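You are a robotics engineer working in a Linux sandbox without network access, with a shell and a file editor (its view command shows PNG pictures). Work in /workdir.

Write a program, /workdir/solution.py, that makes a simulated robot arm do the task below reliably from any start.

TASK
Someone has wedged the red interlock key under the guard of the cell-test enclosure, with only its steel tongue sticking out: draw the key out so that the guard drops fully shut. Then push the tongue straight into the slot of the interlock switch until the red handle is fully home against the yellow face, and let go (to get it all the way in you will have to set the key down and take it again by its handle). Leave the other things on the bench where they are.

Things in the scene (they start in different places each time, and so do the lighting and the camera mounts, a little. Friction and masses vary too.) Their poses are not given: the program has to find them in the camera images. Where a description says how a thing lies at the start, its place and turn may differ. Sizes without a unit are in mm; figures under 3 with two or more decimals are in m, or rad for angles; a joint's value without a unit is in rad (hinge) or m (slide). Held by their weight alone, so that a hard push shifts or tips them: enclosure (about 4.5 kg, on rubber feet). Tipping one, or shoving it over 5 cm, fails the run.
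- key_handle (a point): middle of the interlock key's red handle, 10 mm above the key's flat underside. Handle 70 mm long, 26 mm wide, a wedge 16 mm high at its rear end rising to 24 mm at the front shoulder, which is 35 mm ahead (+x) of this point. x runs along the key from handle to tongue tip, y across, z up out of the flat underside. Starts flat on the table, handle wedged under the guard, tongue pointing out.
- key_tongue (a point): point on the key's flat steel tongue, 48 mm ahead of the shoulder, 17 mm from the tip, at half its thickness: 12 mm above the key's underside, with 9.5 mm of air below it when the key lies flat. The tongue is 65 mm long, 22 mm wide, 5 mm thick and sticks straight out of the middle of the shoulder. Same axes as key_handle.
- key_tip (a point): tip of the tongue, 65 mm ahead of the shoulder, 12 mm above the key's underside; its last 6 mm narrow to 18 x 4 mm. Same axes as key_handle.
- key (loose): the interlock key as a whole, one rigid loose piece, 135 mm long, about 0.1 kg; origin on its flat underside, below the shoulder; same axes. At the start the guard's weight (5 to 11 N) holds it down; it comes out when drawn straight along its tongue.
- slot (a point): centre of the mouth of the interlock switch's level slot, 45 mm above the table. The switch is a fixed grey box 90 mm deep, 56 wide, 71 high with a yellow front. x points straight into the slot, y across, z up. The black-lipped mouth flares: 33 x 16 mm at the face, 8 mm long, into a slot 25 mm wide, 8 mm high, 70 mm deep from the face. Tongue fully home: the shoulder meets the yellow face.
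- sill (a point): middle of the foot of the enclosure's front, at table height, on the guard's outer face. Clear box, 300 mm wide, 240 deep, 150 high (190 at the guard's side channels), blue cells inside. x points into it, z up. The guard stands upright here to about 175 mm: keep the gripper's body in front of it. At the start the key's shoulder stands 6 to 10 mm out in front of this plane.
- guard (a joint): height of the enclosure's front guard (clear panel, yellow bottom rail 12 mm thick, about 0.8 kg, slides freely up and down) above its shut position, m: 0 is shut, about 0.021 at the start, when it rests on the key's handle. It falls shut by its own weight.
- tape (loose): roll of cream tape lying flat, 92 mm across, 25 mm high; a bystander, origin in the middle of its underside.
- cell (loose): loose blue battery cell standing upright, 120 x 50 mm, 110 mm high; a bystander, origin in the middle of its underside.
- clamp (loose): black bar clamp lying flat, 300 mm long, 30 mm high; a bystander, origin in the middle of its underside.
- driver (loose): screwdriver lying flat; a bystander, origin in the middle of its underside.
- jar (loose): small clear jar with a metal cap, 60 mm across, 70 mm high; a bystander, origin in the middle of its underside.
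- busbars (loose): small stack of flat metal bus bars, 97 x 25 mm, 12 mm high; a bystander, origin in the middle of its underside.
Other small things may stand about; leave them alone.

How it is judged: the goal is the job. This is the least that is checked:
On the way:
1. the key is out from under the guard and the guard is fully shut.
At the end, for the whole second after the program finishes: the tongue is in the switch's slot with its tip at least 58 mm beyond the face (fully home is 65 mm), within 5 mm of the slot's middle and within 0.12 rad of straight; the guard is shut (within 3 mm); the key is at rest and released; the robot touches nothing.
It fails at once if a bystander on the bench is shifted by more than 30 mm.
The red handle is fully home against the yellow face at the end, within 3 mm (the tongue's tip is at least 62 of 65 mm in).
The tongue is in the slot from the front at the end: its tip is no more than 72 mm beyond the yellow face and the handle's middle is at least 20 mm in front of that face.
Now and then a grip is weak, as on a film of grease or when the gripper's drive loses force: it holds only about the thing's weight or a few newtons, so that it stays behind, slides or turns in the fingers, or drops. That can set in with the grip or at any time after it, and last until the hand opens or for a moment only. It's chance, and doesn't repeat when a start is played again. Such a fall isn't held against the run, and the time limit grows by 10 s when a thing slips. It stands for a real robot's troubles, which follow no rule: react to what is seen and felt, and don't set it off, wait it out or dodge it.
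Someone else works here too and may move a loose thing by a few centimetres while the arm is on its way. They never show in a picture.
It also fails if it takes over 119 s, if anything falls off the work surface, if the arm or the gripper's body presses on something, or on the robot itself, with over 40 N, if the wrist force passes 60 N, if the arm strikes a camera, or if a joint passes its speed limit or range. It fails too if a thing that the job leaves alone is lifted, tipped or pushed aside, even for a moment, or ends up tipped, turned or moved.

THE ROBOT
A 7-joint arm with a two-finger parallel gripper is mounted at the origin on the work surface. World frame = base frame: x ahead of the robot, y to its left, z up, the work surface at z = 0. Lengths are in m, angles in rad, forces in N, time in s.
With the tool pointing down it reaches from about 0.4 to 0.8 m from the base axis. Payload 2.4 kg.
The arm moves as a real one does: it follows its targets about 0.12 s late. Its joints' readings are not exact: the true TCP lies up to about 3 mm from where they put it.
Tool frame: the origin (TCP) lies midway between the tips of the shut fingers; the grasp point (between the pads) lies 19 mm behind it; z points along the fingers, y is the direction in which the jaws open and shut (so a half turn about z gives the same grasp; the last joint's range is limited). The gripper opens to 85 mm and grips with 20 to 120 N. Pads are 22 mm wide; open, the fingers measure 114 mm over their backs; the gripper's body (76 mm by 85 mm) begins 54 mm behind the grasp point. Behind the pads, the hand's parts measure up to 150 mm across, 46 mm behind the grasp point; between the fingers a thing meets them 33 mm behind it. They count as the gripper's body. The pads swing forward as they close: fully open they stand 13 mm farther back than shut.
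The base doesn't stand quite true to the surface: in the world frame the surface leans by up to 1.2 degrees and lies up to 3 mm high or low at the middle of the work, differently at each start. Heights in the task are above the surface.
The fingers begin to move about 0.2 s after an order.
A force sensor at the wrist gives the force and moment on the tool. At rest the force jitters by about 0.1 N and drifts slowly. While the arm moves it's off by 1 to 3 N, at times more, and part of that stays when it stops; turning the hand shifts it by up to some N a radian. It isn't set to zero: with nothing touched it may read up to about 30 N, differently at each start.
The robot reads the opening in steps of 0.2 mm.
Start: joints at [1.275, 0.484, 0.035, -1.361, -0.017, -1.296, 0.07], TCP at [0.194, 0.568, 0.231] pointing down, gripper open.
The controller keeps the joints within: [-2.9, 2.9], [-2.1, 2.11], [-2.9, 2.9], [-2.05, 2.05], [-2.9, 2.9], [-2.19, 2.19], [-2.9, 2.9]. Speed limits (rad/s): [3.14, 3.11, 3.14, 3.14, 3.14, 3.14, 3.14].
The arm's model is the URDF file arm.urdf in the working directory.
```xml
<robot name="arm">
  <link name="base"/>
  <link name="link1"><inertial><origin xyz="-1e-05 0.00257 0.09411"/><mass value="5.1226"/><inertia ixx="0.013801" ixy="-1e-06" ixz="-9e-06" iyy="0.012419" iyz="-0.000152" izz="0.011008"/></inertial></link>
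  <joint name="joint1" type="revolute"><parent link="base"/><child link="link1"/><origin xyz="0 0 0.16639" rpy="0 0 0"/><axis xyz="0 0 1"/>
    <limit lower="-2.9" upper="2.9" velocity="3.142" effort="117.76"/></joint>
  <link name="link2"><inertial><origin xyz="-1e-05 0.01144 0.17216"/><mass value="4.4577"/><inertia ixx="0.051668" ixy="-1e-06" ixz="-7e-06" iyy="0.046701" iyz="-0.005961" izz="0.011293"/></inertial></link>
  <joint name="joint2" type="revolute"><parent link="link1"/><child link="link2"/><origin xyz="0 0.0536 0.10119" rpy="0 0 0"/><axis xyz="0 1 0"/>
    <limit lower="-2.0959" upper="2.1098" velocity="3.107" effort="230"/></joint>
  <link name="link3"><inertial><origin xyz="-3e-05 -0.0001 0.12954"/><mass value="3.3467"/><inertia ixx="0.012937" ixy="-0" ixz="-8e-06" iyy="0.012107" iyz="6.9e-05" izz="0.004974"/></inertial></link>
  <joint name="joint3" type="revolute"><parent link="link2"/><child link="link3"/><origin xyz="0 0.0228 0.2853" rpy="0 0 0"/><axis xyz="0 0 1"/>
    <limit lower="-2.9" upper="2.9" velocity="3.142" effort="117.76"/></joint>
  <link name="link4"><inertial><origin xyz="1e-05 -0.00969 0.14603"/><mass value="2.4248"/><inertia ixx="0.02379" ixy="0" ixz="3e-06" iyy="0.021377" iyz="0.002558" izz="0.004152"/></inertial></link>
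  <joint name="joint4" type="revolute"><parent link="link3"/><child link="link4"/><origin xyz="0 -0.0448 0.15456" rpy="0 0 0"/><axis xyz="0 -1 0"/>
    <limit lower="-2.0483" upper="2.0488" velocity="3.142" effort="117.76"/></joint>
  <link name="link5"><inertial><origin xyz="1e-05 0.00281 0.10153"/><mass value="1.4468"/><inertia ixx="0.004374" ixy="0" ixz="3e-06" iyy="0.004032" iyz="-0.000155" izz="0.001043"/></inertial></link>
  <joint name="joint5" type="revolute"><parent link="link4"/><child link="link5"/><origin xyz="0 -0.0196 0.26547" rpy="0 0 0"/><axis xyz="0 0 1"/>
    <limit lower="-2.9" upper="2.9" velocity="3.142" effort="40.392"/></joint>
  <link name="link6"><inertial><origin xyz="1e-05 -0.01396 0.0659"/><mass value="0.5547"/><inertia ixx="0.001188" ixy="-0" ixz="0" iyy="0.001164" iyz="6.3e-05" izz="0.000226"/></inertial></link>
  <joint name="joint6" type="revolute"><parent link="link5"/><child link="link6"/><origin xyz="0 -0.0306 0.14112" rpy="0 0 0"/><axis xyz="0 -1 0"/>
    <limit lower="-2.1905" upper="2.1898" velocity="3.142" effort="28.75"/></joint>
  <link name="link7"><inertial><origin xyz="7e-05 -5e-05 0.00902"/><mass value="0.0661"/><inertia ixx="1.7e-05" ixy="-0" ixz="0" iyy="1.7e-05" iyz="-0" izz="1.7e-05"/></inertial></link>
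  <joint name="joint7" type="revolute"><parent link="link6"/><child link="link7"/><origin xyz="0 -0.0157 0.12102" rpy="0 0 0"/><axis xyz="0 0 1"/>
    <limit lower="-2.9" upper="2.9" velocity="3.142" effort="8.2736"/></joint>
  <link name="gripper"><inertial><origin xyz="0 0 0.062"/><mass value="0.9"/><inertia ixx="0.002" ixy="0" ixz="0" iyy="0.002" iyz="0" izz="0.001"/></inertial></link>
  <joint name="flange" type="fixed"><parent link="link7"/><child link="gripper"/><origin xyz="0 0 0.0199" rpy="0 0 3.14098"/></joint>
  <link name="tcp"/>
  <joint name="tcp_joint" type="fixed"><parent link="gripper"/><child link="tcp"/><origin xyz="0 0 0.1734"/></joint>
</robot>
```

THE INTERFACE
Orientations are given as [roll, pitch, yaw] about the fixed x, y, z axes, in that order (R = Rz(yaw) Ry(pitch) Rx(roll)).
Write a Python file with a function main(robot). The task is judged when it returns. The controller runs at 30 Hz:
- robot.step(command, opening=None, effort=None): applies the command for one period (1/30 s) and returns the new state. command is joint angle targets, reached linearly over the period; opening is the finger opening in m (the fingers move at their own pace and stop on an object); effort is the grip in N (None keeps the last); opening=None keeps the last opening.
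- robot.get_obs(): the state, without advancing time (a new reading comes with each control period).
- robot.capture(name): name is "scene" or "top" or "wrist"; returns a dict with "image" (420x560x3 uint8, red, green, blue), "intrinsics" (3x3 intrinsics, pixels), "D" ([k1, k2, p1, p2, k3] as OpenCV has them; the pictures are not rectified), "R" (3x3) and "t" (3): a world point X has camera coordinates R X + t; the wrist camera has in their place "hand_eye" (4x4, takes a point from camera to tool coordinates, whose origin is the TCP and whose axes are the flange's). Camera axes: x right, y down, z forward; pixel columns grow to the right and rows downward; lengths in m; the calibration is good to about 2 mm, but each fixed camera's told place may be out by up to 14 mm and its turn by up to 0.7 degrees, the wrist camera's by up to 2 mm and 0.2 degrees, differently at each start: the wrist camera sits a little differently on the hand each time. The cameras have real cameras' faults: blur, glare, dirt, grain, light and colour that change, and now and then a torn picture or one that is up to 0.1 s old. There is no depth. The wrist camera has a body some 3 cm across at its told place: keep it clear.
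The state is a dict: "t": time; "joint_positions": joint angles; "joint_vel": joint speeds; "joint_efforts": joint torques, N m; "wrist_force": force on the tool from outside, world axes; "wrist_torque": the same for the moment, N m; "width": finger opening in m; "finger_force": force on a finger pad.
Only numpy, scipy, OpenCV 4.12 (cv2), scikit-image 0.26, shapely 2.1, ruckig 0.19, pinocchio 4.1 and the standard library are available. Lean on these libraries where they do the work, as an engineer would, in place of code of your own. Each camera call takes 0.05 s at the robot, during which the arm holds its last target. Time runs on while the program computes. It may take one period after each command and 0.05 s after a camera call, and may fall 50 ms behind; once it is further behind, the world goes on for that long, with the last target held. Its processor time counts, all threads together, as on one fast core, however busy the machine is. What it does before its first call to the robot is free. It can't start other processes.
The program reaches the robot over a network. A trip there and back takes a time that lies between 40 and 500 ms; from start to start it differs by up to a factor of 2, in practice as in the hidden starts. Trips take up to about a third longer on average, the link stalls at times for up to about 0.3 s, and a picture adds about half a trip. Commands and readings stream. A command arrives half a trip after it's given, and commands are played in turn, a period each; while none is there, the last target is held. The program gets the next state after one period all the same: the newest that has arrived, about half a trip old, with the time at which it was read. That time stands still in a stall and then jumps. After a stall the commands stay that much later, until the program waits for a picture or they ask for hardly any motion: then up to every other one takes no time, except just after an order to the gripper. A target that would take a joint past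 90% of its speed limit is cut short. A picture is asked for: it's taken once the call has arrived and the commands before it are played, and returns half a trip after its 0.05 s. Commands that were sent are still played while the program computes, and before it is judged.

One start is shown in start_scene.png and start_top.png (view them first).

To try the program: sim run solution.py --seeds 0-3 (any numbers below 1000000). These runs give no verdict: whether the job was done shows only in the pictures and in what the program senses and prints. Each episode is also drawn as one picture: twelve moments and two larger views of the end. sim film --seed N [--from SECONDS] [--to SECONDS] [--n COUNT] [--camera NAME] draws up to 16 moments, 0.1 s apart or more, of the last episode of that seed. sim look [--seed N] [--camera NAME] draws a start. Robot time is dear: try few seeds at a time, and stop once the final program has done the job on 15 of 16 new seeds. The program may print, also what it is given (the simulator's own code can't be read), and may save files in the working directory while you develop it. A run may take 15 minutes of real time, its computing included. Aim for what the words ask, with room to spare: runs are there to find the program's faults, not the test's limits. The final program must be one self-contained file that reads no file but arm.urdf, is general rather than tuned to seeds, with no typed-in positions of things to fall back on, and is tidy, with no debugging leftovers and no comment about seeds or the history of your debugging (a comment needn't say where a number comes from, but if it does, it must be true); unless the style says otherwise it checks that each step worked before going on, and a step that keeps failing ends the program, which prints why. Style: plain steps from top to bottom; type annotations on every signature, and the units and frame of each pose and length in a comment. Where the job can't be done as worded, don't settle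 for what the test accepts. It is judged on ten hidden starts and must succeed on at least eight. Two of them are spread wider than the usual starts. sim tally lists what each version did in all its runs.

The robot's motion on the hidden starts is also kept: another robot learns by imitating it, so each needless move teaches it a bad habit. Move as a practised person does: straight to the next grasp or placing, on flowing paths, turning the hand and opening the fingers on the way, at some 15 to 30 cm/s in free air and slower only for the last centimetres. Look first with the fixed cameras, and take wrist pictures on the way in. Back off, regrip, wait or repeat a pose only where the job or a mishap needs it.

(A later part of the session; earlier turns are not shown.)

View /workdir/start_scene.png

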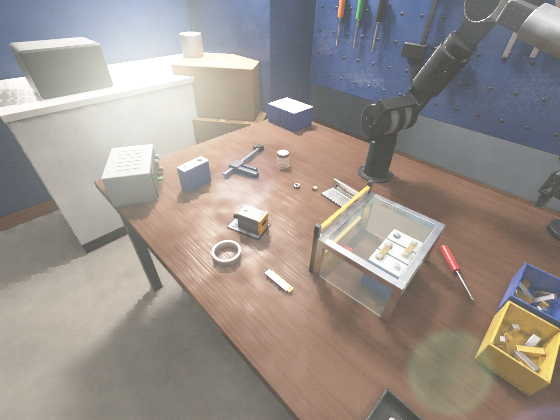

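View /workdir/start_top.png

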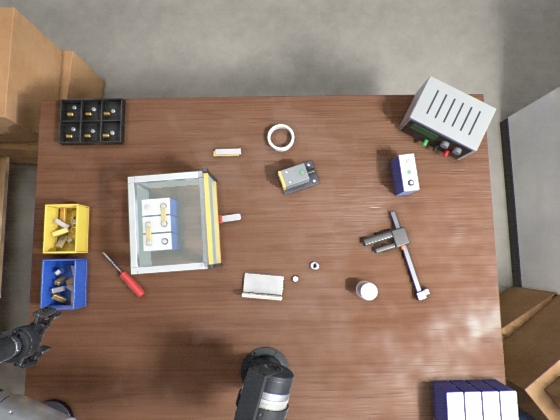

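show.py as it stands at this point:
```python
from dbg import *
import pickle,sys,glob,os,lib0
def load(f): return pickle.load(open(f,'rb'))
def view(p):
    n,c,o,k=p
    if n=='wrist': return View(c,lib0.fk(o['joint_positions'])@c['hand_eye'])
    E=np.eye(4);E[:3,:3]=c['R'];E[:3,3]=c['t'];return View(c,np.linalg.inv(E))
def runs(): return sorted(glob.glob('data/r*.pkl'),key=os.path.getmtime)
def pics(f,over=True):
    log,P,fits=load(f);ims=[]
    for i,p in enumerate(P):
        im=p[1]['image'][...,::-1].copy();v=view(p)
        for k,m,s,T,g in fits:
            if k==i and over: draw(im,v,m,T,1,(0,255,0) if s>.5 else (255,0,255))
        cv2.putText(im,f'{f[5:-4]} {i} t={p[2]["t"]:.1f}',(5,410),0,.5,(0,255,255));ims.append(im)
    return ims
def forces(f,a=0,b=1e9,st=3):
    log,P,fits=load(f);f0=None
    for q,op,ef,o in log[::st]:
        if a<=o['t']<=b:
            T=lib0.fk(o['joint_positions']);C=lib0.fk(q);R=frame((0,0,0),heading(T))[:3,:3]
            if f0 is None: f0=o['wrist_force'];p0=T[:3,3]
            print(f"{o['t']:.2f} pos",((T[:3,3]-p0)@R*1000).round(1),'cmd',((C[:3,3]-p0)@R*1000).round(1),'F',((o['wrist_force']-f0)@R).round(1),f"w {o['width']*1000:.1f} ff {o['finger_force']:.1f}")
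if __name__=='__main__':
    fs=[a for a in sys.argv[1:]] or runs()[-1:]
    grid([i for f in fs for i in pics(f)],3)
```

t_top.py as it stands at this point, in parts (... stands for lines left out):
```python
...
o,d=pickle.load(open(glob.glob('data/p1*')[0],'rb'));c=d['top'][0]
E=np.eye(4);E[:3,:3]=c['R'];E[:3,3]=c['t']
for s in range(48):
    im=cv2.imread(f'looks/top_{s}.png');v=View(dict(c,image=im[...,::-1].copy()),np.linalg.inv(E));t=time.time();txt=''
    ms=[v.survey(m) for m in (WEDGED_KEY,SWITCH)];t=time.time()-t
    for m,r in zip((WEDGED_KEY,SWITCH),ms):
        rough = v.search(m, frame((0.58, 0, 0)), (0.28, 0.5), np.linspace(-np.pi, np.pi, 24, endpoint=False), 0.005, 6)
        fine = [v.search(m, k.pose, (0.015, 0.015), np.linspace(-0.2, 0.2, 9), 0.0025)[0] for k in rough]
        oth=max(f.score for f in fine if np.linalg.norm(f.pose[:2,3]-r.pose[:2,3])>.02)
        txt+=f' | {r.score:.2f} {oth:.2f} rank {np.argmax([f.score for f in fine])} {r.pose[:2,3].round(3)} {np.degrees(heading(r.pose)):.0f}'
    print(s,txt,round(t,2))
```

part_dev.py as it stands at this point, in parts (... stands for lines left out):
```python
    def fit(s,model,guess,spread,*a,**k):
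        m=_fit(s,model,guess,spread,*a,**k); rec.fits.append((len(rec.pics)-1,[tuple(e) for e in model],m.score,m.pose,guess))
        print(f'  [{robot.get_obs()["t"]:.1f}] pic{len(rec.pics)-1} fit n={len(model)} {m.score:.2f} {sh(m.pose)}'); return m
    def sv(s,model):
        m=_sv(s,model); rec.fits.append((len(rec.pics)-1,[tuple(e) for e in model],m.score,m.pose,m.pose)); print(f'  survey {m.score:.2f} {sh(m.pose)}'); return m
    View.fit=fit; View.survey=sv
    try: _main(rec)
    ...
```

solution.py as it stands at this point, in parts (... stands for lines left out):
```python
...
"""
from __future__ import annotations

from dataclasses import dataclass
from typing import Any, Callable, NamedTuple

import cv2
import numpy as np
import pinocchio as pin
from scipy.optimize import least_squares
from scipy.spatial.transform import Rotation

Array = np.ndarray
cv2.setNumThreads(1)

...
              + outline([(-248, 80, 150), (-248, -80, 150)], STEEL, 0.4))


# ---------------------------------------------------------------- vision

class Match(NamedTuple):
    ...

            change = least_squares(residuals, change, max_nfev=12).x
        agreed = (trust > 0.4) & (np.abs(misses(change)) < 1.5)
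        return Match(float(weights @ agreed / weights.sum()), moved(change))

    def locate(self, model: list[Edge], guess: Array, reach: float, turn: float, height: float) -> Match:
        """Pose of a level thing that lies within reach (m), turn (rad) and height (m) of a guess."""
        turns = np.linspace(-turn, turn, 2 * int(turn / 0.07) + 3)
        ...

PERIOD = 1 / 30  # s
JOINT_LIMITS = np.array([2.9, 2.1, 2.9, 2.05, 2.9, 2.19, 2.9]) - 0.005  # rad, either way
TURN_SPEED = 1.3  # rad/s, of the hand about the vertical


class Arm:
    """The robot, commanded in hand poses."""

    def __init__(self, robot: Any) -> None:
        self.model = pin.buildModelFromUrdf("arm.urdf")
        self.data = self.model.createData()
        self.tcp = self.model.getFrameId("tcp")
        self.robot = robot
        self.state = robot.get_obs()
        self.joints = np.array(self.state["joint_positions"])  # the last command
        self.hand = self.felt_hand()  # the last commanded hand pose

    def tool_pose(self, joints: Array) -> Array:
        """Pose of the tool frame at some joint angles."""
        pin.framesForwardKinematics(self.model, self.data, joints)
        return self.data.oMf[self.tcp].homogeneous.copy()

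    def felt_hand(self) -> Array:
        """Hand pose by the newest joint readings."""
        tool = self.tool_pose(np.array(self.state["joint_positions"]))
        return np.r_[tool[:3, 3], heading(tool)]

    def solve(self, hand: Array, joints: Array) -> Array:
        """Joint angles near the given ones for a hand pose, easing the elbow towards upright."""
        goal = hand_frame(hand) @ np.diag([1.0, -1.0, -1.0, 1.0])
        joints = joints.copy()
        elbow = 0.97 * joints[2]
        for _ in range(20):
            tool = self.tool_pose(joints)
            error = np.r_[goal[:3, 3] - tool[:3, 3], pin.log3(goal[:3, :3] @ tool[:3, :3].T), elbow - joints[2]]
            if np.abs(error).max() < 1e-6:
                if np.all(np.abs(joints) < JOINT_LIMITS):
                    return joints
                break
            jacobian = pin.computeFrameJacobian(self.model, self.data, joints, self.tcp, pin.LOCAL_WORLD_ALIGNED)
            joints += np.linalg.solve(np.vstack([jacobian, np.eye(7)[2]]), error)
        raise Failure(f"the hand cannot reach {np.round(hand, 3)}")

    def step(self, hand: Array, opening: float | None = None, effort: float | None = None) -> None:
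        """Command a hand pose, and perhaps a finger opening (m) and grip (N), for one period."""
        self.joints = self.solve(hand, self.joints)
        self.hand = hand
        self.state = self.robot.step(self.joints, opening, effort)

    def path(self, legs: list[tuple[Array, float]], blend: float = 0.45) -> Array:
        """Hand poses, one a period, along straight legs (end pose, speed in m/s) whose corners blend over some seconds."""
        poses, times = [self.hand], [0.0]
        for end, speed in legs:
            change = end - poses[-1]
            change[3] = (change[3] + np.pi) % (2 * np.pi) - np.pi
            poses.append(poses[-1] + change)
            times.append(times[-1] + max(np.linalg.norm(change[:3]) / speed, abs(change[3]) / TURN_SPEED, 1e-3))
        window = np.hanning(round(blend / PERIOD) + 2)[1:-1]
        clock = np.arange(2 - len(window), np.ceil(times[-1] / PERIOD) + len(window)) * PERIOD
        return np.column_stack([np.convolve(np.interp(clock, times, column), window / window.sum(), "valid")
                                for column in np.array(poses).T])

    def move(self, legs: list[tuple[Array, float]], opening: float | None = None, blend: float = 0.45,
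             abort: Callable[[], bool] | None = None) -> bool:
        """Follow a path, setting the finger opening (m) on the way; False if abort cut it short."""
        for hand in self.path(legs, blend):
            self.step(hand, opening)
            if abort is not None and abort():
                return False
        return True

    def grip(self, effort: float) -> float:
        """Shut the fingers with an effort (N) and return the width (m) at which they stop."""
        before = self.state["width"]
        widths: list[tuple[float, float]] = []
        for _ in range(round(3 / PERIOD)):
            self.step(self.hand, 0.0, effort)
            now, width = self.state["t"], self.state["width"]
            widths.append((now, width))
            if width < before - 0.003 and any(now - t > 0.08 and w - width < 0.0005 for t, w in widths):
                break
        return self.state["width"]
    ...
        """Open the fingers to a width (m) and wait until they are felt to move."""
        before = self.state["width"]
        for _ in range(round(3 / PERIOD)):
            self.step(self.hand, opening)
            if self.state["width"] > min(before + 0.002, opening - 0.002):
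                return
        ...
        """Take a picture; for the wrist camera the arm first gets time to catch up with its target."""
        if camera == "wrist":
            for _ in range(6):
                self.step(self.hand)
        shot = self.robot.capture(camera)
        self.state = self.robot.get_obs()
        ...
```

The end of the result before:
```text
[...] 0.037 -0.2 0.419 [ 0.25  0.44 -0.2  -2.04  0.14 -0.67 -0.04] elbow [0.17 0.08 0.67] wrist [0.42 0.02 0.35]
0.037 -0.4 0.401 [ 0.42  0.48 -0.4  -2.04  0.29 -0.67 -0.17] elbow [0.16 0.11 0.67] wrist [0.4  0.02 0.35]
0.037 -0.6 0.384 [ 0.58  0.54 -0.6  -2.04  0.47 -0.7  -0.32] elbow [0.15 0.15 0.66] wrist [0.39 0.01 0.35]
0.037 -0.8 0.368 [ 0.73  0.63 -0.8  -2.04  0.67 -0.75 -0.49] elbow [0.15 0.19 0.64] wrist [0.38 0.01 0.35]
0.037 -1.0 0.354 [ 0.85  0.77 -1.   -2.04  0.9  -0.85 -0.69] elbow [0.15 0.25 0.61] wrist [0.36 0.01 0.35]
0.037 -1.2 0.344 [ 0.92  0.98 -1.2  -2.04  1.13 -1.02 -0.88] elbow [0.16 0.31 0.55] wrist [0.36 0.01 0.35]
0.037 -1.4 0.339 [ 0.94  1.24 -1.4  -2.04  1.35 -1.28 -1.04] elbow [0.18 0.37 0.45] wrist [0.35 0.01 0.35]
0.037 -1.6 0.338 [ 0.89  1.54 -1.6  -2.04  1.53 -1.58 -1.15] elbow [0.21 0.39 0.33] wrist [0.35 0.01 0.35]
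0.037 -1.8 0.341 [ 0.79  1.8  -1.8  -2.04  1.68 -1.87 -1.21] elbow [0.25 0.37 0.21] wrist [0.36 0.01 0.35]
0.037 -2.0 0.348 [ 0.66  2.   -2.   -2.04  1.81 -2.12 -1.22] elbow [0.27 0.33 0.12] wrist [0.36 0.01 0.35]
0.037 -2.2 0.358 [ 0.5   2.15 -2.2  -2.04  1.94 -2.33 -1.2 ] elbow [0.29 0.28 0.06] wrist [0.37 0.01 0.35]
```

```bash
cd /workdir; python - <<'E'
s=open('part_vision.py').read()
s=s.replace("from dataclasses import dataclass\n","")
a=s.index('SWITCH = ');b=s.index('# ---------------------------------------------------------------- vision')
s=s[:a]+'''SWITCH = (rectangle(0, 8, 28, 71, YELLOW, 1.2) + outline([(0, 28, 12), (0, -28, 12)], YELLOW)
          + rectangle(0, 90, 28, 71, BRIGHT, 0.7) + disc(72.5, 0, 71, 6, NOT_RED, 1.5)
          + rectangle(-4, 124, 42.5, 5, NOT_RED, 0.5) + rectangle(-4, 124, 42.5, 5, DARK, 0.4))
# The tongue with the guard's two rails and the top of the enclosure's back behind it.
WEDGED_KEY = (rectangle(0, 64, 11, 14.5, STEEL, 1.5) + outline([(0, -11, 14.5), (0, 11, 14.5)], RED, 3)
              + outline([(-8, -80, 33), (-8, 80, 33)], BRIGHT, 0.3) + outline([(-8, -80, 33), (-8, 80, 33)], YELLOW, 0.2)
              + outline([(-20, 80, 175), (-20, -80, 175)], YELLOW, 0.2)
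              + outline([(-248, 80, 150), (-248, -80, 150)], STEEL, 0.4))
GUARD_FOOT = outline([(0, -30, 0), (0, 30, 0)], YELLOW)  # in a frame at the sill with x pointing out


'''+s[b:]
s=s.replace("return Match(float(weights @ agreed / weights.sum()), moved(change))","return Match(float(weights @ agreed / max(weights @ in_view, 0.5 * weights.sum())), moved(change))")
a=s.index('    def locate(')
s=s[:a]+'''    def locate(self, model: list[Edge], guess: Array, reach: tuple[float, float], turn: float, height: float) -> Match:
        """Pose of a level thing that lies within reach (m) and turn (rad) of a guess whose height is good to height (m)."""
        turns = np.linspace(-turn, turn, 2 * int(turn / 0.07) + 3)
        rough = self.search(model, guess, reach, turns, 0.0015)[0].pose
        return self.fit(model, rough, (0.01, 0.01, height, 0.003, 0.005, 0.1))

    def survey(self, model: list[Edge], centre: Array, reach: tuple[float, float], turn: float = np.pi) -> Match:
        """Rough pose of a thing in a wide area: within reach (m) and turn (rad) of a pose."""
        rough = self.search(model, centre, reach, np.arange(-turn, turn, np.pi / 12), 0.005, 3)
        fine = [self.search(model, m.pose, (0.012, 0.012), np.linspace(-0.2, 0.2, 9), 0.002)[0] for m in rough]
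        return max(fine, key=lambda m: m.score)
'''
open('part_vision.py','w').write(s)

s=open('part_arm.py').read()
a=s.index('TURN_SPEED');b=s.index('    def grip(')
s=s[:a]+'''TURN_SPEED = 1.3  # rad/s, of the hand about the vertical
LEAN_SPEED = 0.6  # rad/s, of joint 3
# How near the base axis (m) the TCP gets at table height when joint 3 leans the elbow to the left (rad).
INNER_REACH = (0.347, 0.356, 0.369, 0.385, 0.403, 0.423, 0.442)
ELBOW_LEAN = (-1.2, -1.0, -0.8, -0.6, -0.4, -0.2, 0.0)


class Arm:
    """The robot, commanded in hand poses."""

    def __init__(self, robot: Any) -> None:
        self.model = pin.buildModelFromUrdf("arm.urdf")
        self.data = self.model.createData()
        self.tcp = self.model.getFrameId("tcp")
        self.robot = robot
        self.state = robot.get_obs()
        self.joints = np.array(self.state["joint_positions"])  # the last command
        self.hand = self.felt_hand()  # the last commanded hand pose
        self.lean = 0.0  # rad, where the next move takes joint 3

    def tool_pose(self, joints: Array) -> Array:
        """Pose of the tool frame at some joint angles."""
        pin.framesForwardKinematics(self.model, self.data, joints)
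        return self.data.oMf[self.tcp].homogeneous.copy()

    def felt_hand(self) -> Array:
        """Hand pose by the newest joint readings."""
        tool = self.tool_pose(np.array(self.state["joint_positions"]))
        return np.r_[tool[:3, 3], heading(tool)]

    def make_room(self, hands: list[Array]) -> None:
        """Have the elbow lean far enough to reach these hand poses and the lines between them, with 25 mm to spare."""
        nearest = LineString([hand[:2] for hand in hands]).distance(Point(0, 0))
        self.lean = min(self.lean, float(np.interp(nearest - 0.025, INNER_REACH, ELBOW_LEAN)))

    def solve(self, hand: Array, lean: float) -> Array:
        """Joint angles near the last command for a hand pose and an angle of joint 3 (rad)."""
        goal = hand_frame(hand) @ np.diag([1.0, -1.0, -1.0, 1.0])
        joints = self.joints.copy()
        for _ in range(20):
            tool = self.tool_pose(joints)
            error = np.r_[goal[:3, 3] - tool[:3, 3], pin.log3(goal[:3, :3] @ tool[:3, :3].T), lean - joints[2]]
            if np.abs(error).max() < 1e-6 and np.all(np.abs(joints) < JOINT_LIMITS):
                return joints
            jacobian = pin.computeFrameJacobian(self.model, self.data, joints, self.tcp, pin.LOCAL_WORLD_ALIGNED)
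            joints += np.linalg.solve(np.vstack([jacobian, np.eye(7)[2]]), error)
        raise Failure(f"the hand cannot reach {np.round(hand, 3)}")

    def step(self, opening: float | None = None, effort: float | None = None) -> None:
        """Send the joint command, and perhaps a finger opening (m) and grip (N), for one period."""
        self.state = self.robot.step(self.joints, opening, effort)

    def path(self, legs: list[tuple[Array, float]], blend: float) -> Array:
        """Rows of hand pose and lean, one a period, along legs (end pose, m/s) whose corners blend over blend (s)."""
        rows, times = [np.r_[self.hand, self.joints[2]]], [0.0]
        for end, speed in legs:
            outward = np.arctan2(end[1], end[0])
            yaw = outward + (end[3] - outward + np.pi) % (2 * np.pi) - np.pi  # the turn that joint 7 can make
            rows.append(np.r_[end[:3], yaw, self.lean])
            change = np.abs(rows[-1] - rows[-2])
            times.append(times[-1] + max(np.linalg.norm(change[:3]) / speed, change[3] / TURN_SPEED,
                                         change[4] / LEAN_SPEED, 1e-3))
        window = np.hanning(round(blend / PERIOD) + 2)[1:-1]
        clock = np.arange(2 - len(window), np.ceil(times[-1] / PERIOD) + len(window)) * PERIOD
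        return np.column_stack([np.convolve(np.interp(clock, times, column), window / window.sum(), "valid")
                                for column in np.array(rows).T])

    def move(self, legs: list[tuple[Array, float]], opening: float | None = None, blend: float = 0.45,
             abort: Callable[[], bool] | None = None) -> bool:
        """Follow legs (hand pose, m/s), setting the finger opening (m) on the way; False if abort cut the move short."""
        for row in self.path(legs, blend):
            self.hand, self.joints = row[:4], self.solve(row[:4], row[4])
            self.step(opening)
            if abort is not None and abort():
                return False
        return True

'''+s[b:]
s=s.replace("self.step(self.hand, 0.0, effort)","self.step(0.0, effort)").replace("self.step(self.hand, opening)","self.step(opening)").replace("self.step(self.hand)","self.step()")
open('part_arm.py','w').write(s)
s=open('part_vision.py').read()
s=s.replace("from scipy.spatial.transform import Rotation\n","from scipy.spatial.transform import Rotation\nfrom shapely import LineString, Point\n")
open('part_vision.py','w').write(s)
E
cat > part_task.py <<'E'


# ---------------------------------------------------------------- the job

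TRIES = 4
FAST, NEAR, CAREFUL = 0.28, 0.16, 0.07  # m/s: in free air, among things, over the last centimetres
OPENING = 0.06  # m, on the way to a grasp
GOOD_FIT = 0.5  # share of a model's edges that must be found in a wrist picture
WORK_AREA = frame((0.58, 0, 0)), (0.28, 0.5)  # middle and half sizes (m) of the table within the arm's reach

# Key frame, m.
TONGUE_GRASP = 0.049  # x of the TCP; keeps the gripper's body in front of the guard
HANDLE_GRASP = -0.024  # x of the TCP; near the centre of mass, with the pads 13 mm behind the shoulder
GRASP_HEIGHT = 0.0055  # z of the TCP
ABOVE_KEY = 0.04  # z of the TCP at which the fingers pass over the handle
TIP = np.array([0.065, 0, 0.012])

# Distances in front of the sill, m.
WEDGED = 0.008  # the shoulder at the start
DRAWN = 0.095  # the shoulder once the key is drawn out
HAND_ROOM = 0.054  # the least for the TCP

# Switch frame, m.
SLOT_HEIGHT = 0.045
SWITCH_VIEW = -0.075, 0.09  # x, z of the TCP: the camera sees the switch's front and the tongue clears its top


def ahead_of(sill: Array, point: Array) -> float:
    """Distance (m) of a world point in front of the sill, whose x axis points out of the enclosure."""
    return float((point[:3] - sill[:3, 3]) @ sill[:3, 0])


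def raised(hand: Array, z: float) -> Array:
    """A hand pose lifted straight up to a world height (m), unless it is higher already."""
    return np.r_[hand[:2], max(hand[2], z), hand[3]]


def holds_handle(arm: Arm) -> bool:
    """Whether the fingers stand as far apart as the handle is wide."""
    return 0.0235 < arm.state["width"] < 0.029


def survey_bench(arm: Arm) -> tuple[Array, Array]:
    """Rough poses of the wedged key and of the switch, whose slot faces the robot's side, from the top camera."""
    for _ in range(TRIES):
        view = arm.look("top")
        key = view.survey(WEDGED_KEY, *WORK_AREA)
        switch = view.survey(SWITCH, *WORK_AREA, turn=2.1)
        if key.score > 0.6 and switch.score > 0.35:
            return key.pose, switch.pose
    raise Failure("the top camera does not show the key and the switch")


def sight(arm: Arm, model: list[Edge], guess: Array, reach: tuple[float, float], turn: float,
          height: float) -> tuple[View, Array | None]:
    """Wrist picture and the pose of a thing in it (see View.locate); one poor picture is taken again."""
    for _ in range(2):
        view = arm.look()
        match = view.locate(model, guess, reach, turn, height)
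        if match.score > GOOD_FIT:
            return view, match.pose
    return view, None


def key_view(key: Array, sill: Array) -> Array:
    """Hand pose that shows the whole key to the wrist camera and keeps the hand clear of the guard."""
    room = HAND_ROOM + 0.014 - ahead_of(sill, key[:3, 3])
    return hand_at(key, room, 0.11) if room > 0.03 else hand_at(key, max(room, -0.012), 0.06)


def search_for_key(arm: Arm, near: Array, sill: Array) -> tuple[View, Array]:
    """Find a key that is not where it should be, from high above a pose, and then look at it closely."""
    for x, z in ((0.0, 0.22), (-0.06, 0.3)):
        above = hand_at(near, x, z)
        arm.move([(raised(arm.hand, above[2]), FAST), (above, FAST)], 0.085)
        rough = arm.look().survey(KEY, near, (z - 0.04, z - 0.04))
        if rough.score < 0.5:
            continue
        close = key_view(rough.pose, sill)
        arm.make_room([close, hand_at(rough.pose, HANDLE_GRASP, 0), hand_at(rough.pose, TONGUE_GRASP, 0)])
        arm.move([(raised(close, 0.2), FAST), (close, FAST)], OPENING)
        view, key = sight(arm, KEY, rough.pose, (0.02, 0.02), 0.2, 0.004)
        if key is not None:
            return view, key
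    raise Failure("the key is lost, or does not lie flat")


def look_at_key(arm: Arm, expected: Array, sill: Array) -> tuple[View, Array]:
    """Rise from a key just let go and see where it lies; it may have stayed behind or been moved."""
    arm.move([(raised(arm.hand, expected[2, 3] + ABOVE_KEY), NEAR), (key_view(expected, sill), FAST)])
    view, key = sight(arm, KEY, expected @ frame((-0.03, 0, 0)), (0.07, 0.045), 0.3, 0.002)
    return (view, key) if key is not None else search_for_key(arm, expected, sill)


def find_wedged_key(arm: Arm, rough: Array) -> Array:
    """Pass over the enclosure to the key's tongue and measure the key's pose."""
    sill = rough @ frame((-WEDGED, 0, 0))
    close = key_view(rough, sill)
    arm.move([(raised(close, 0.22), FAST), (close, FAST)], blend=0.6)
    _, key = sight(arm, KEY, rough, (0.045, 0.045), 0.2, 0.004)
    return key if key is not None else search_for_key(arm, rough, sill)[1]


def grasp(arm: Arm, key: Array, x: float, effort: float) -> float:
    """Come down on the key at x (m, key frame), grip it with an effort (N) and return the width felt (m)."""
    arm.move([(hand_at(key, x, ABOVE_KEY), NEAR), (hand_at(key, x, GRASP_HEIGHT), CAREFUL)], OPENING)
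    return arm.grip(effort)


def is_clear(key: Array, sill: Array) -> bool:
    """Whether the key is out from under the guard with room for the hand at its handle."""
    rear, hold = apply(key, [(-0.07, 0, 0), (HANDLE_GRASP, 0, 0)])
    return ahead_of(sill, rear) > 0.006 and ahead_of(sill, hold) > HAND_ROOM


def guard_is_up(view: View, sill: Array) -> bool:
    """Whether a picture shows the guard's foot at the height of the handle and not on the table."""
    down, up = (view.search(GUARD_FOOT, sill @ frame((0, 0, z)), (0.006, 0.0), np.zeros(1), 0.0015)[0].score
                for z in (0.0, 0.018))
    print(f"  guard {down:.2f} {up:.2f}")
    return down < 0.1 and up > 0.5


def draw_key(arm: Arm, key: Array, sill: Array) -> Array:
    """Draw the key along its tongue until it lies free, let go, see that the guard is shut and return the key's pose."""
    for _ in range(TRIES):
        if 0.018 < grasp(arm, key, TONGUE_GRASP, 40) < 0.025:
            key = key @ frame((max(DRAWN - ahead_of(sill, key[:3, 3]), 0.02), 0, 0))
            arm.move([(hand_at(key, TONGUE_GRASP, GRASP_HEIGHT + 0.0015), 0.12)])
        arm.release(OPENING)
        view, key = look_at_key(arm, key, sill)
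        if not is_clear(key, sill):
            print("the key did not come out; taking the tongue again")
        elif guard_is_up(view, sill) and guard_is_up(arm.look(), sill):
            raise Failure("the key is out but the guard has not dropped")
        else:
            return key
    raise Failure("the key does not come out from under the guard")


def carry_to_switch(arm: Arm, key: Array, switch: Array) -> bool:
    """Lift the gripped key and bring it to where the camera sees the switch; False if it leaves the fingers."""
    lift = hand_at(key, HANDLE_GRASP + 0.005, 0.06)
    return arm.move([(lift, NEAR), (hand_at(switch, *SWITCH_VIEW), FAST)], abort=lambda: not holds_handle(arm))


def find_switch(arm: Arm, rough: Array) -> tuple[View, Array]:
    """Measure the switch's pose; if its front is not in view, look at it from above first."""
    view, switch = sight(arm, SWITCH_FRONT, rough, (0.03, 0.03), 0.25, 0.005)
    if switch is None:
        above = hand_at(rough, -0.02, 0.2)
        arm.move([(raised(arm.hand, above[2]), FAST), (above, FAST)])
        rough = arm.look().survey(SWITCH, rough, (0.15, 0.15)).pose
        close = hand_at(rough, *SWITCH_VIEW)
        arm.make_room([close, hand_at(rough, -0.1, 0)])
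        arm.move([(raised(close, 0.16), FAST), (close, NEAR)])
        view, switch = sight(arm, SWITCH_FRONT, rough, (0.03, 0.03), 0.25, 0.005)
    if switch is None:
        raise Failure("the wrist camera does not show the switch")
    return view, switch


def key_in_hand(arm: Arm, view: View, held: Array) -> Array | None:
    """Measure the key's pose in the hand's frame, starting from held; None if it has slipped too far to insert."""
    hand = hand_frame(arm.felt_hand())
    rough = view.search(KEY, hand @ held, (0.02, 0.003), np.zeros(1), 0.001)[0].pose
    match = view.fit(KEY, rough, (0.003, 0.002, 0.003, 0.003, 0.04, 0.02))
    held = np.linalg.inv(hand) @ match.pose
    print('  held', sh(held))
    usable = match.score > GOOD_FIT and abs(held[2, 0]) < 0.15 and 0.016 < held[0, 3] < 0.05
    return held if usable else None


def hand_for_tip(switch: Array, held: Array, x: float, z: float) -> Array:
    """Hand pose that lines the held key up with the slot and puts its tip at x, z (m, switch frame)."""
    yaw = heading(switch) - heading(held)
    return np.r_[apply(switch, (x, 0, z)) - apply(frame((0, 0, 0), yaw) @ held, TIP), yaw]


def hand_for_home(switch: Array, held: Array) -> Array:
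    """Hand pose that presses the key home, 3 mm into the arm's give; the slot turns a tilted key level in the fingers."""
    level = frame(held[:3, 3], heading(held))
    level[2, 3] -= held[2, 0] * held[0, 3]
    return hand_for_tip(switch, level, TIP[0] + 0.003, SLOT_HEIGHT)


def push(arm: Arm, legs: list[tuple[Array, float]]) -> bool:
    """Follow legs unless the wrist force rises by 14 N, and then ease off; False if that happened short of their end."""
    free = np.array(arm.state["wrist_force"])
    if arm.move(legs, blend=0.35, abort=lambda: np.linalg.norm(arm.state["wrist_force"] - free) > 14):
        return True
    stop = arm.felt_hand()
    arm.move([(stop, FAST)], blend=0.1)
    return bool(np.linalg.norm(stop[:3] - legs[-1][0][:3]) < 0.04)


def insert(arm: Arm, switch: Array, held: Array) -> bool:
    """Bring the tip down in front of the mouth and push the key home; if it is blocked, come back up and return False."""
    tip = apply(np.linalg.inv(switch) @ hand_frame(arm.hand) @ held, TIP)
    start = arm.hand
    over, before = (hand_for_tip(switch, held, -0.009, z) for z in (tip[2] - 0.008, SLOT_HEIGHT))
    if push(arm, [(over, 0.12), (before, 0.12), (hand_for_tip(switch, held, 0.018, SLOT_HEIGHT), 0.025),
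                  (hand_for_tip(switch, held, 0.03, SLOT_HEIGHT), 0.05), (hand_for_home(switch, held), 0.05)]):
        return True
    arm.move([(hand_for_tip(switch, held, -0.018, SLOT_HEIGHT), CAREFUL), (raised(over, start[2]), NEAR), (start, NEAR)])
    return False


def set_down(arm: Arm, place: Array) -> None:
    """Lay the key down at a free place and let go; coming down backwards lets a drooping tongue level out on the table."""
    arm.move([(hand_at(place, HANDLE_GRASP + 0.05, 0.1), FAST), (hand_at(place, HANDLE_GRASP + 0.02, 0.06), CAREFUL),
              (hand_at(place, HANDLE_GRASP, GRASP_HEIGHT + 0.006), CAREFUL)])
    arm.release(OPENING)


def let_go_and_check(arm: Arm, switch: Array) -> tuple[Array | None, float]:
    """Let go and withdraw; return the pose of the key if it is in the slot, and the gap (m) from shoulder to face."""
    arm.release(OPENING)
    arm.move([(raised(arm.hand, switch[2, 3] + 0.07), NEAR), (hand_at(switch, *SWITCH_VIEW), NEAR)])
    home = switch @ frame((0, 0, SLOT_HEIGHT - TIP[2]))
    view, key = sight(arm, HANDLE, home @ frame((-0.025, 0, 0)), (0.033, 0.006), 0.04, 0.001)
    if key is None:
        return None, np.inf
    face = view.fit(SWITCH_FRONT, switch, (0.002, 0.002, 0.001, 0.003, 0.003, 0.01))
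    return key, -apply(np.linalg.inv(face.pose if face.score > GOOD_FIT else switch), key[:3, 3])[0]


def press_home(arm: Arm, switch: Array) -> bool:
    """Let go and check the key, pushing it on if it stopped short; False if it is not in the slot."""
    for _ in range(TRIES):
        key, gap = let_go_and_check(arm, switch)
        print('  gap', gap)
        if key is None or gap < 0.002:
            return key is not None
        print(f"the handle is {1000 * gap:.1f} mm short of the face; pushing it on")
        grasp(arm, key, HANDLE_GRASP, 25)
        if holds_handle(arm):
            push(arm, [(hand_for_home(switch, np.linalg.inv(hand_frame(arm.hand)) @ key), 0.03)])
    raise Failure("the key does not go fully home")


def run(arm: Arm) -> None:
    """The whole job, step by step."""
    # 1. Find the key and the switch roughly, and lean the elbow as far as the job needs.
    rough_key, switch = survey_bench(arm)
    arm.make_room([hand_at(rough_key, TONGUE_GRASP, 0), hand_at(rough_key, TONGUE_GRASP + DRAWN, 0),
                   hand_at(rough_key, HANDLE_GRASP + DRAWN, 0), hand_at(switch, -0.1, 0)])

    # 2. Measure the key closely. The top camera's error there holds for the switch as well.
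    key = find_wedged_key(arm, rough_key)
    sill = key @ frame((-WEDGED, 0, 0))
    switch[:3, 3] += np.clip(key[:3, 3] - rough_key[:3, 3], -0.03, 0.03) * (1, 1, 0.5)

    # 3. Draw the key out, so that the guard drops, and leave it lying on the table.
    key = place = draw_key(arm, key, sill)

    for _ in range(TRIES):
        # 4. Take the key by its handle and carry it to the switch.
        if not is_clear(key, sill):
            key = draw_key(arm, key, sill)
        grasp(arm, key, HANDLE_GRASP, 30)
        held = np.linalg.inv(hand_frame(arm.hand)) @ key
        if not holds_handle(arm):
            print("missed the handle; looking again")
            arm.release(OPENING)
            _, key = look_at_key(arm, key, sill)
            continue
        if carry_to_switch(arm, key, switch):
            view, switch = find_switch(arm, switch)
            held = key_in_hand(arm, view, held)

            # 5. Push it into the slot, let go and see that it is home.
            if holds_handle(arm) and held is not None and insert(arm, switch, held) and press_home(arm, switch):
                return

        # 6. After a mishap, get the key lying on the table and find it again.
        if holds_handle(arm):
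            print("the key has slipped in the fingers or does not enter; setting it down to take it again")
            set_down(arm, place)
            _, key = look_at_key(arm, place, sill)
        else:
            print("the key has left the fingers; looking for it")
            below = arm.felt_hand()
            _, key = search_for_key(arm, frame((*below[:2], place[2, 3]), below[3]), sill)
    raise Failure("the key could not be brought into the slot")


def main(robot: Any) -> None:
    """Do the job and print how it ended."""
    try:
        run(Arm(robot))
        print("done: the key is home in the switch and the guard is shut")
    except Failure as failure:
        print(f"stopped: {failure}")
E
cat > build.sh <<'E'
cat part_vision.py part_arm.py part_task.py > solution.py; cat solution.py part_dev.py > dev.py
E
sed -i 's/def sv(s,model):/def sv(s,model,*a,**k):/; s/m=_sv(s,model);/m=_sv(s,model,*a,**k);/' part_dev.py; sh build.sh
cat > t_top.py <<'E'
from show import *
import time
o,d=pickle.load(open(glob.glob('data/p1*')[0],'rb'));c=d['top'][0];R=[]
for s in range(48):
    im=cv2.imread(f'looks/top_{s}.png');v=view(('top',dict(c,image=im[...,::-1].copy()),0,0));txt='';row=[]
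    for m,tu in ((WEDGED_KEY,np.pi),(SWITCH,2.1)):
        r=v.survey(m,*WORK_AREA,turn=tu)
        fine = [v.search(m, k.pose, (0.012, 0.012), np.linspace(-0.2, 0.2, 9), 0.002)[0] for k in v.search(m,*WORK_AREA, np.arange(-tu,tu,np.pi/12), 0.005, 5)]
        oth=max(f.score for f in fine if np.linalg.norm(f.pose[:2,3]-r.pose[:2,3])>.02)
        txt+=f' | {r.score:.2f} {oth:.2f} rank {np.argmax([f.score for f in fine])} {r.pose[:2,3].round(3)} {np.degrees(heading(r.pose)):.0f}';row+=[r.score,r.score-oth]
    R.append(row)
    if min(row[1],row[3])<.15: print(s,txt)
print(np.min(R,0),np.mean(R,0))
E
python t_top.py;  sim run dev.py --seeds 9,18,19 ; python show.py $(ls -t data/r*.pkl | head -3)
```

View /workdir/m.png

```text
9  | 0.71 0.57 rank 0 [0.483 0.197] -84 | 0.33 0.29 rank 0 [ 0.517 -0.253] -72
11  | 0.73 0.60 rank 0 [0.557 0.227] -102 | 0.60 0.33 rank 0 [ 0.439 -0.302] -33
18  | 0.69 0.66 rank 0 [0.483 0.084] -102 | 0.39 0.37 rank 1 [ 0.446 -0.171] -21
21  | 0.75 0.63 rank 0 [0.516 0.204] -102 | 0.75 0.37 rank 0 [ 0.493 -0.191] -12
43  | 0.76 0.63 rank 0 [0.711 0.122] -81 | 0.77 0.42 rank 0 [ 0.523 -0.166] -60
[0.69306093 0.03533399 0.3334552  0.01848078] [0.8145203  0.20362529 0.66226787 0.30203371]
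seed 9: ran (5.23 s, 0.89 s of it while the program computed)
  peaks (forces smoothed over 0.04 s; joint_speed as a share of its limit): {'wrist_N': 0.04, 'joint_speed': 0.0}
  printed:
      survey 0.72 [509.4 184.1   0. ] [-1.459  0.     0.   ]
      survey 0.32 [ 538.7 -269.6    0. ] [-1.265  0.     0.   ]
      survey 0.71 [509.4 184.1   0. ] [-1.459  0.     0.   ]
      survey 0.33 [ 536.  -257.8    0. ] [-1.265  0.     0.   ]
      survey 0.72 [509.4 184.1   0. ] [-1.459  0.     0.   ]
      survey 0.33 [ 541.6 -272.9    0. ] [-1.265  0.     0.   ]
      survey 0.69 [509.4 184.1   0. ] [-1.459  0.     0.   ]
      survey 0.33 [ 537.3 -258.2    0. ] [-1.265  0.     0.   ]
    stopped: the top camera does not show the key and the switch
      saved data/r2219152.pkl
seed 18: ran (22.79 s, 0.35 s of it while the program computed)
  peaks (forces smoothed over 0.04 s; joint_speed as a share of its limit): {'wrist_N': 12.44, 'joint_speed': 0.51}
  printed:
      survey 0.69 [465.6  84.1   0. ] [-1.733  0.     0.   ]
      survey 0.42 [ 438.9 -172.1    0. ] [-0.317  0.     0.   ]
      [4.9] pic1 fit n=10 0.86 [466.   81.    2.2] [-1.733  0.007  0.   ]
      [10.8] pic2 fit n=10 0.98 [450.9  -3.7   0.8] [-1.731  0.013  0.002]
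      guard 0.81 0.91
      [15.7] pic3 fit n=22 0.63 [ 437.2 -185.3    1.7] [-0.314 -0.    -0.   ]
      [15.8] pic3 fit n=10 0.95 [ 391.1 -159.6   86.2] [-0.319  0.014  0.003]
      held [24.2 -0.4 -4.9] [-0.002  0.014  0.003]
      [21.3] pic4 fit n=4 0.74 [ 438.4 -186.9   33.4] [-0.316 -0.001  0.   ]
      [21.3] pic4 fit n=22 0.92 [ 436.7 -185.8    1.4] [-0.319 -0.     0.   ]
      gap -0.0019178171100452945
    done: the key is home in the switch and the guard is shut
      saved data/r2219564.pkl
seed 19: ran (45.01 s, 0.63 s of it while the program computed)
  peaks (forces smoothed over 0.04 s; joint_speed as a share of its limit): {'wrist_N': 26.11, 'joint_speed': 0.37}
  printed:
      survey 0.92 [417.6 288.6   0. ] [-1.733  0.     0.   ]
      survey 0.67 [ 667.8 -167.2    0. ] [-0.841  0.     0.   ]
      [5.1] pic1 fit n=10 0.76 [412.1 276.7   2.9] [-1.756  0.007  0.   ]
      [11.4] pic2 fit n=10 1.00 [396.4 193.2   0.7] [-1.75e+00  2.00e-02  1.00e-03]
      guard 0.95 0.40
      [17.0] pic3 fit n=22 0.67 [ 657.3 -188.8   -1.1] [-0.865  0.    -0.   ]
      [17.1] pic3 fit n=10 0.94 [ 628.2 -140.5   84.4] [-0.85   0.024  0.001]
      held [23.6  0.5 -7.4] [-0.009  0.024  0.001]
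      [22.7] pic4 fit n=4 0.75 [ 654.6 -187.3   29.2] [-0.87  -0.007  0.   ]
      [22.7] pic4 fit n=22 0.96 [ 656.3 -189.6   -1.1] [-0.868  0.     0.   ]
      gap 0.0028498971114411242
    the handle is 2.8 mm short of the face; pushing it on
      [28.5] pic5 fit n=4 0.77 [ 654.8 -186.9   29.6] [-0.875 -0.006  0.   ]
      [28.6] pic5 fit n=22 0.96 [ 656.3 -189.5   -1. ] [-0.868  0.     0.   ]
      gap 0.0029365134053540576
    the handle is 2.9 mm short of the face; pushing it on
      [34.4] pic6 fit n=4 0.77 [ 654.9 -187.    29. ] [-0.875 -0.007  0.   ]
      [34.4] pic6 fit n=22 0.95 [ 656.3 -189.6   -1.3] [-0.868  0.     0.   ]
      gap 0.0028500119186771755
    the handle is 2.9 mm short of the face; pushing it on
      [40.3] pic7 fit n=4 0.75 [ 653.8 -184.5   31.2] [-0.879 -0.001 -0.   ]
      [40.3] pic7 fit n=22 0.95 [ 656.2 -189.5   -1.4] [-0.867  0.     0.   ]
      gap 0.005398870446551962
    the handle is 5.4 mm short of the face; pushing it on
    stopped: the key does not go fully home
      saved data/r2220096.pkl
seed 18 drawn, picture: /workdir/pics/film_7_18.png
seed 19 drawn, picture: /workdir/pics/film_7_19.png
3 run
```

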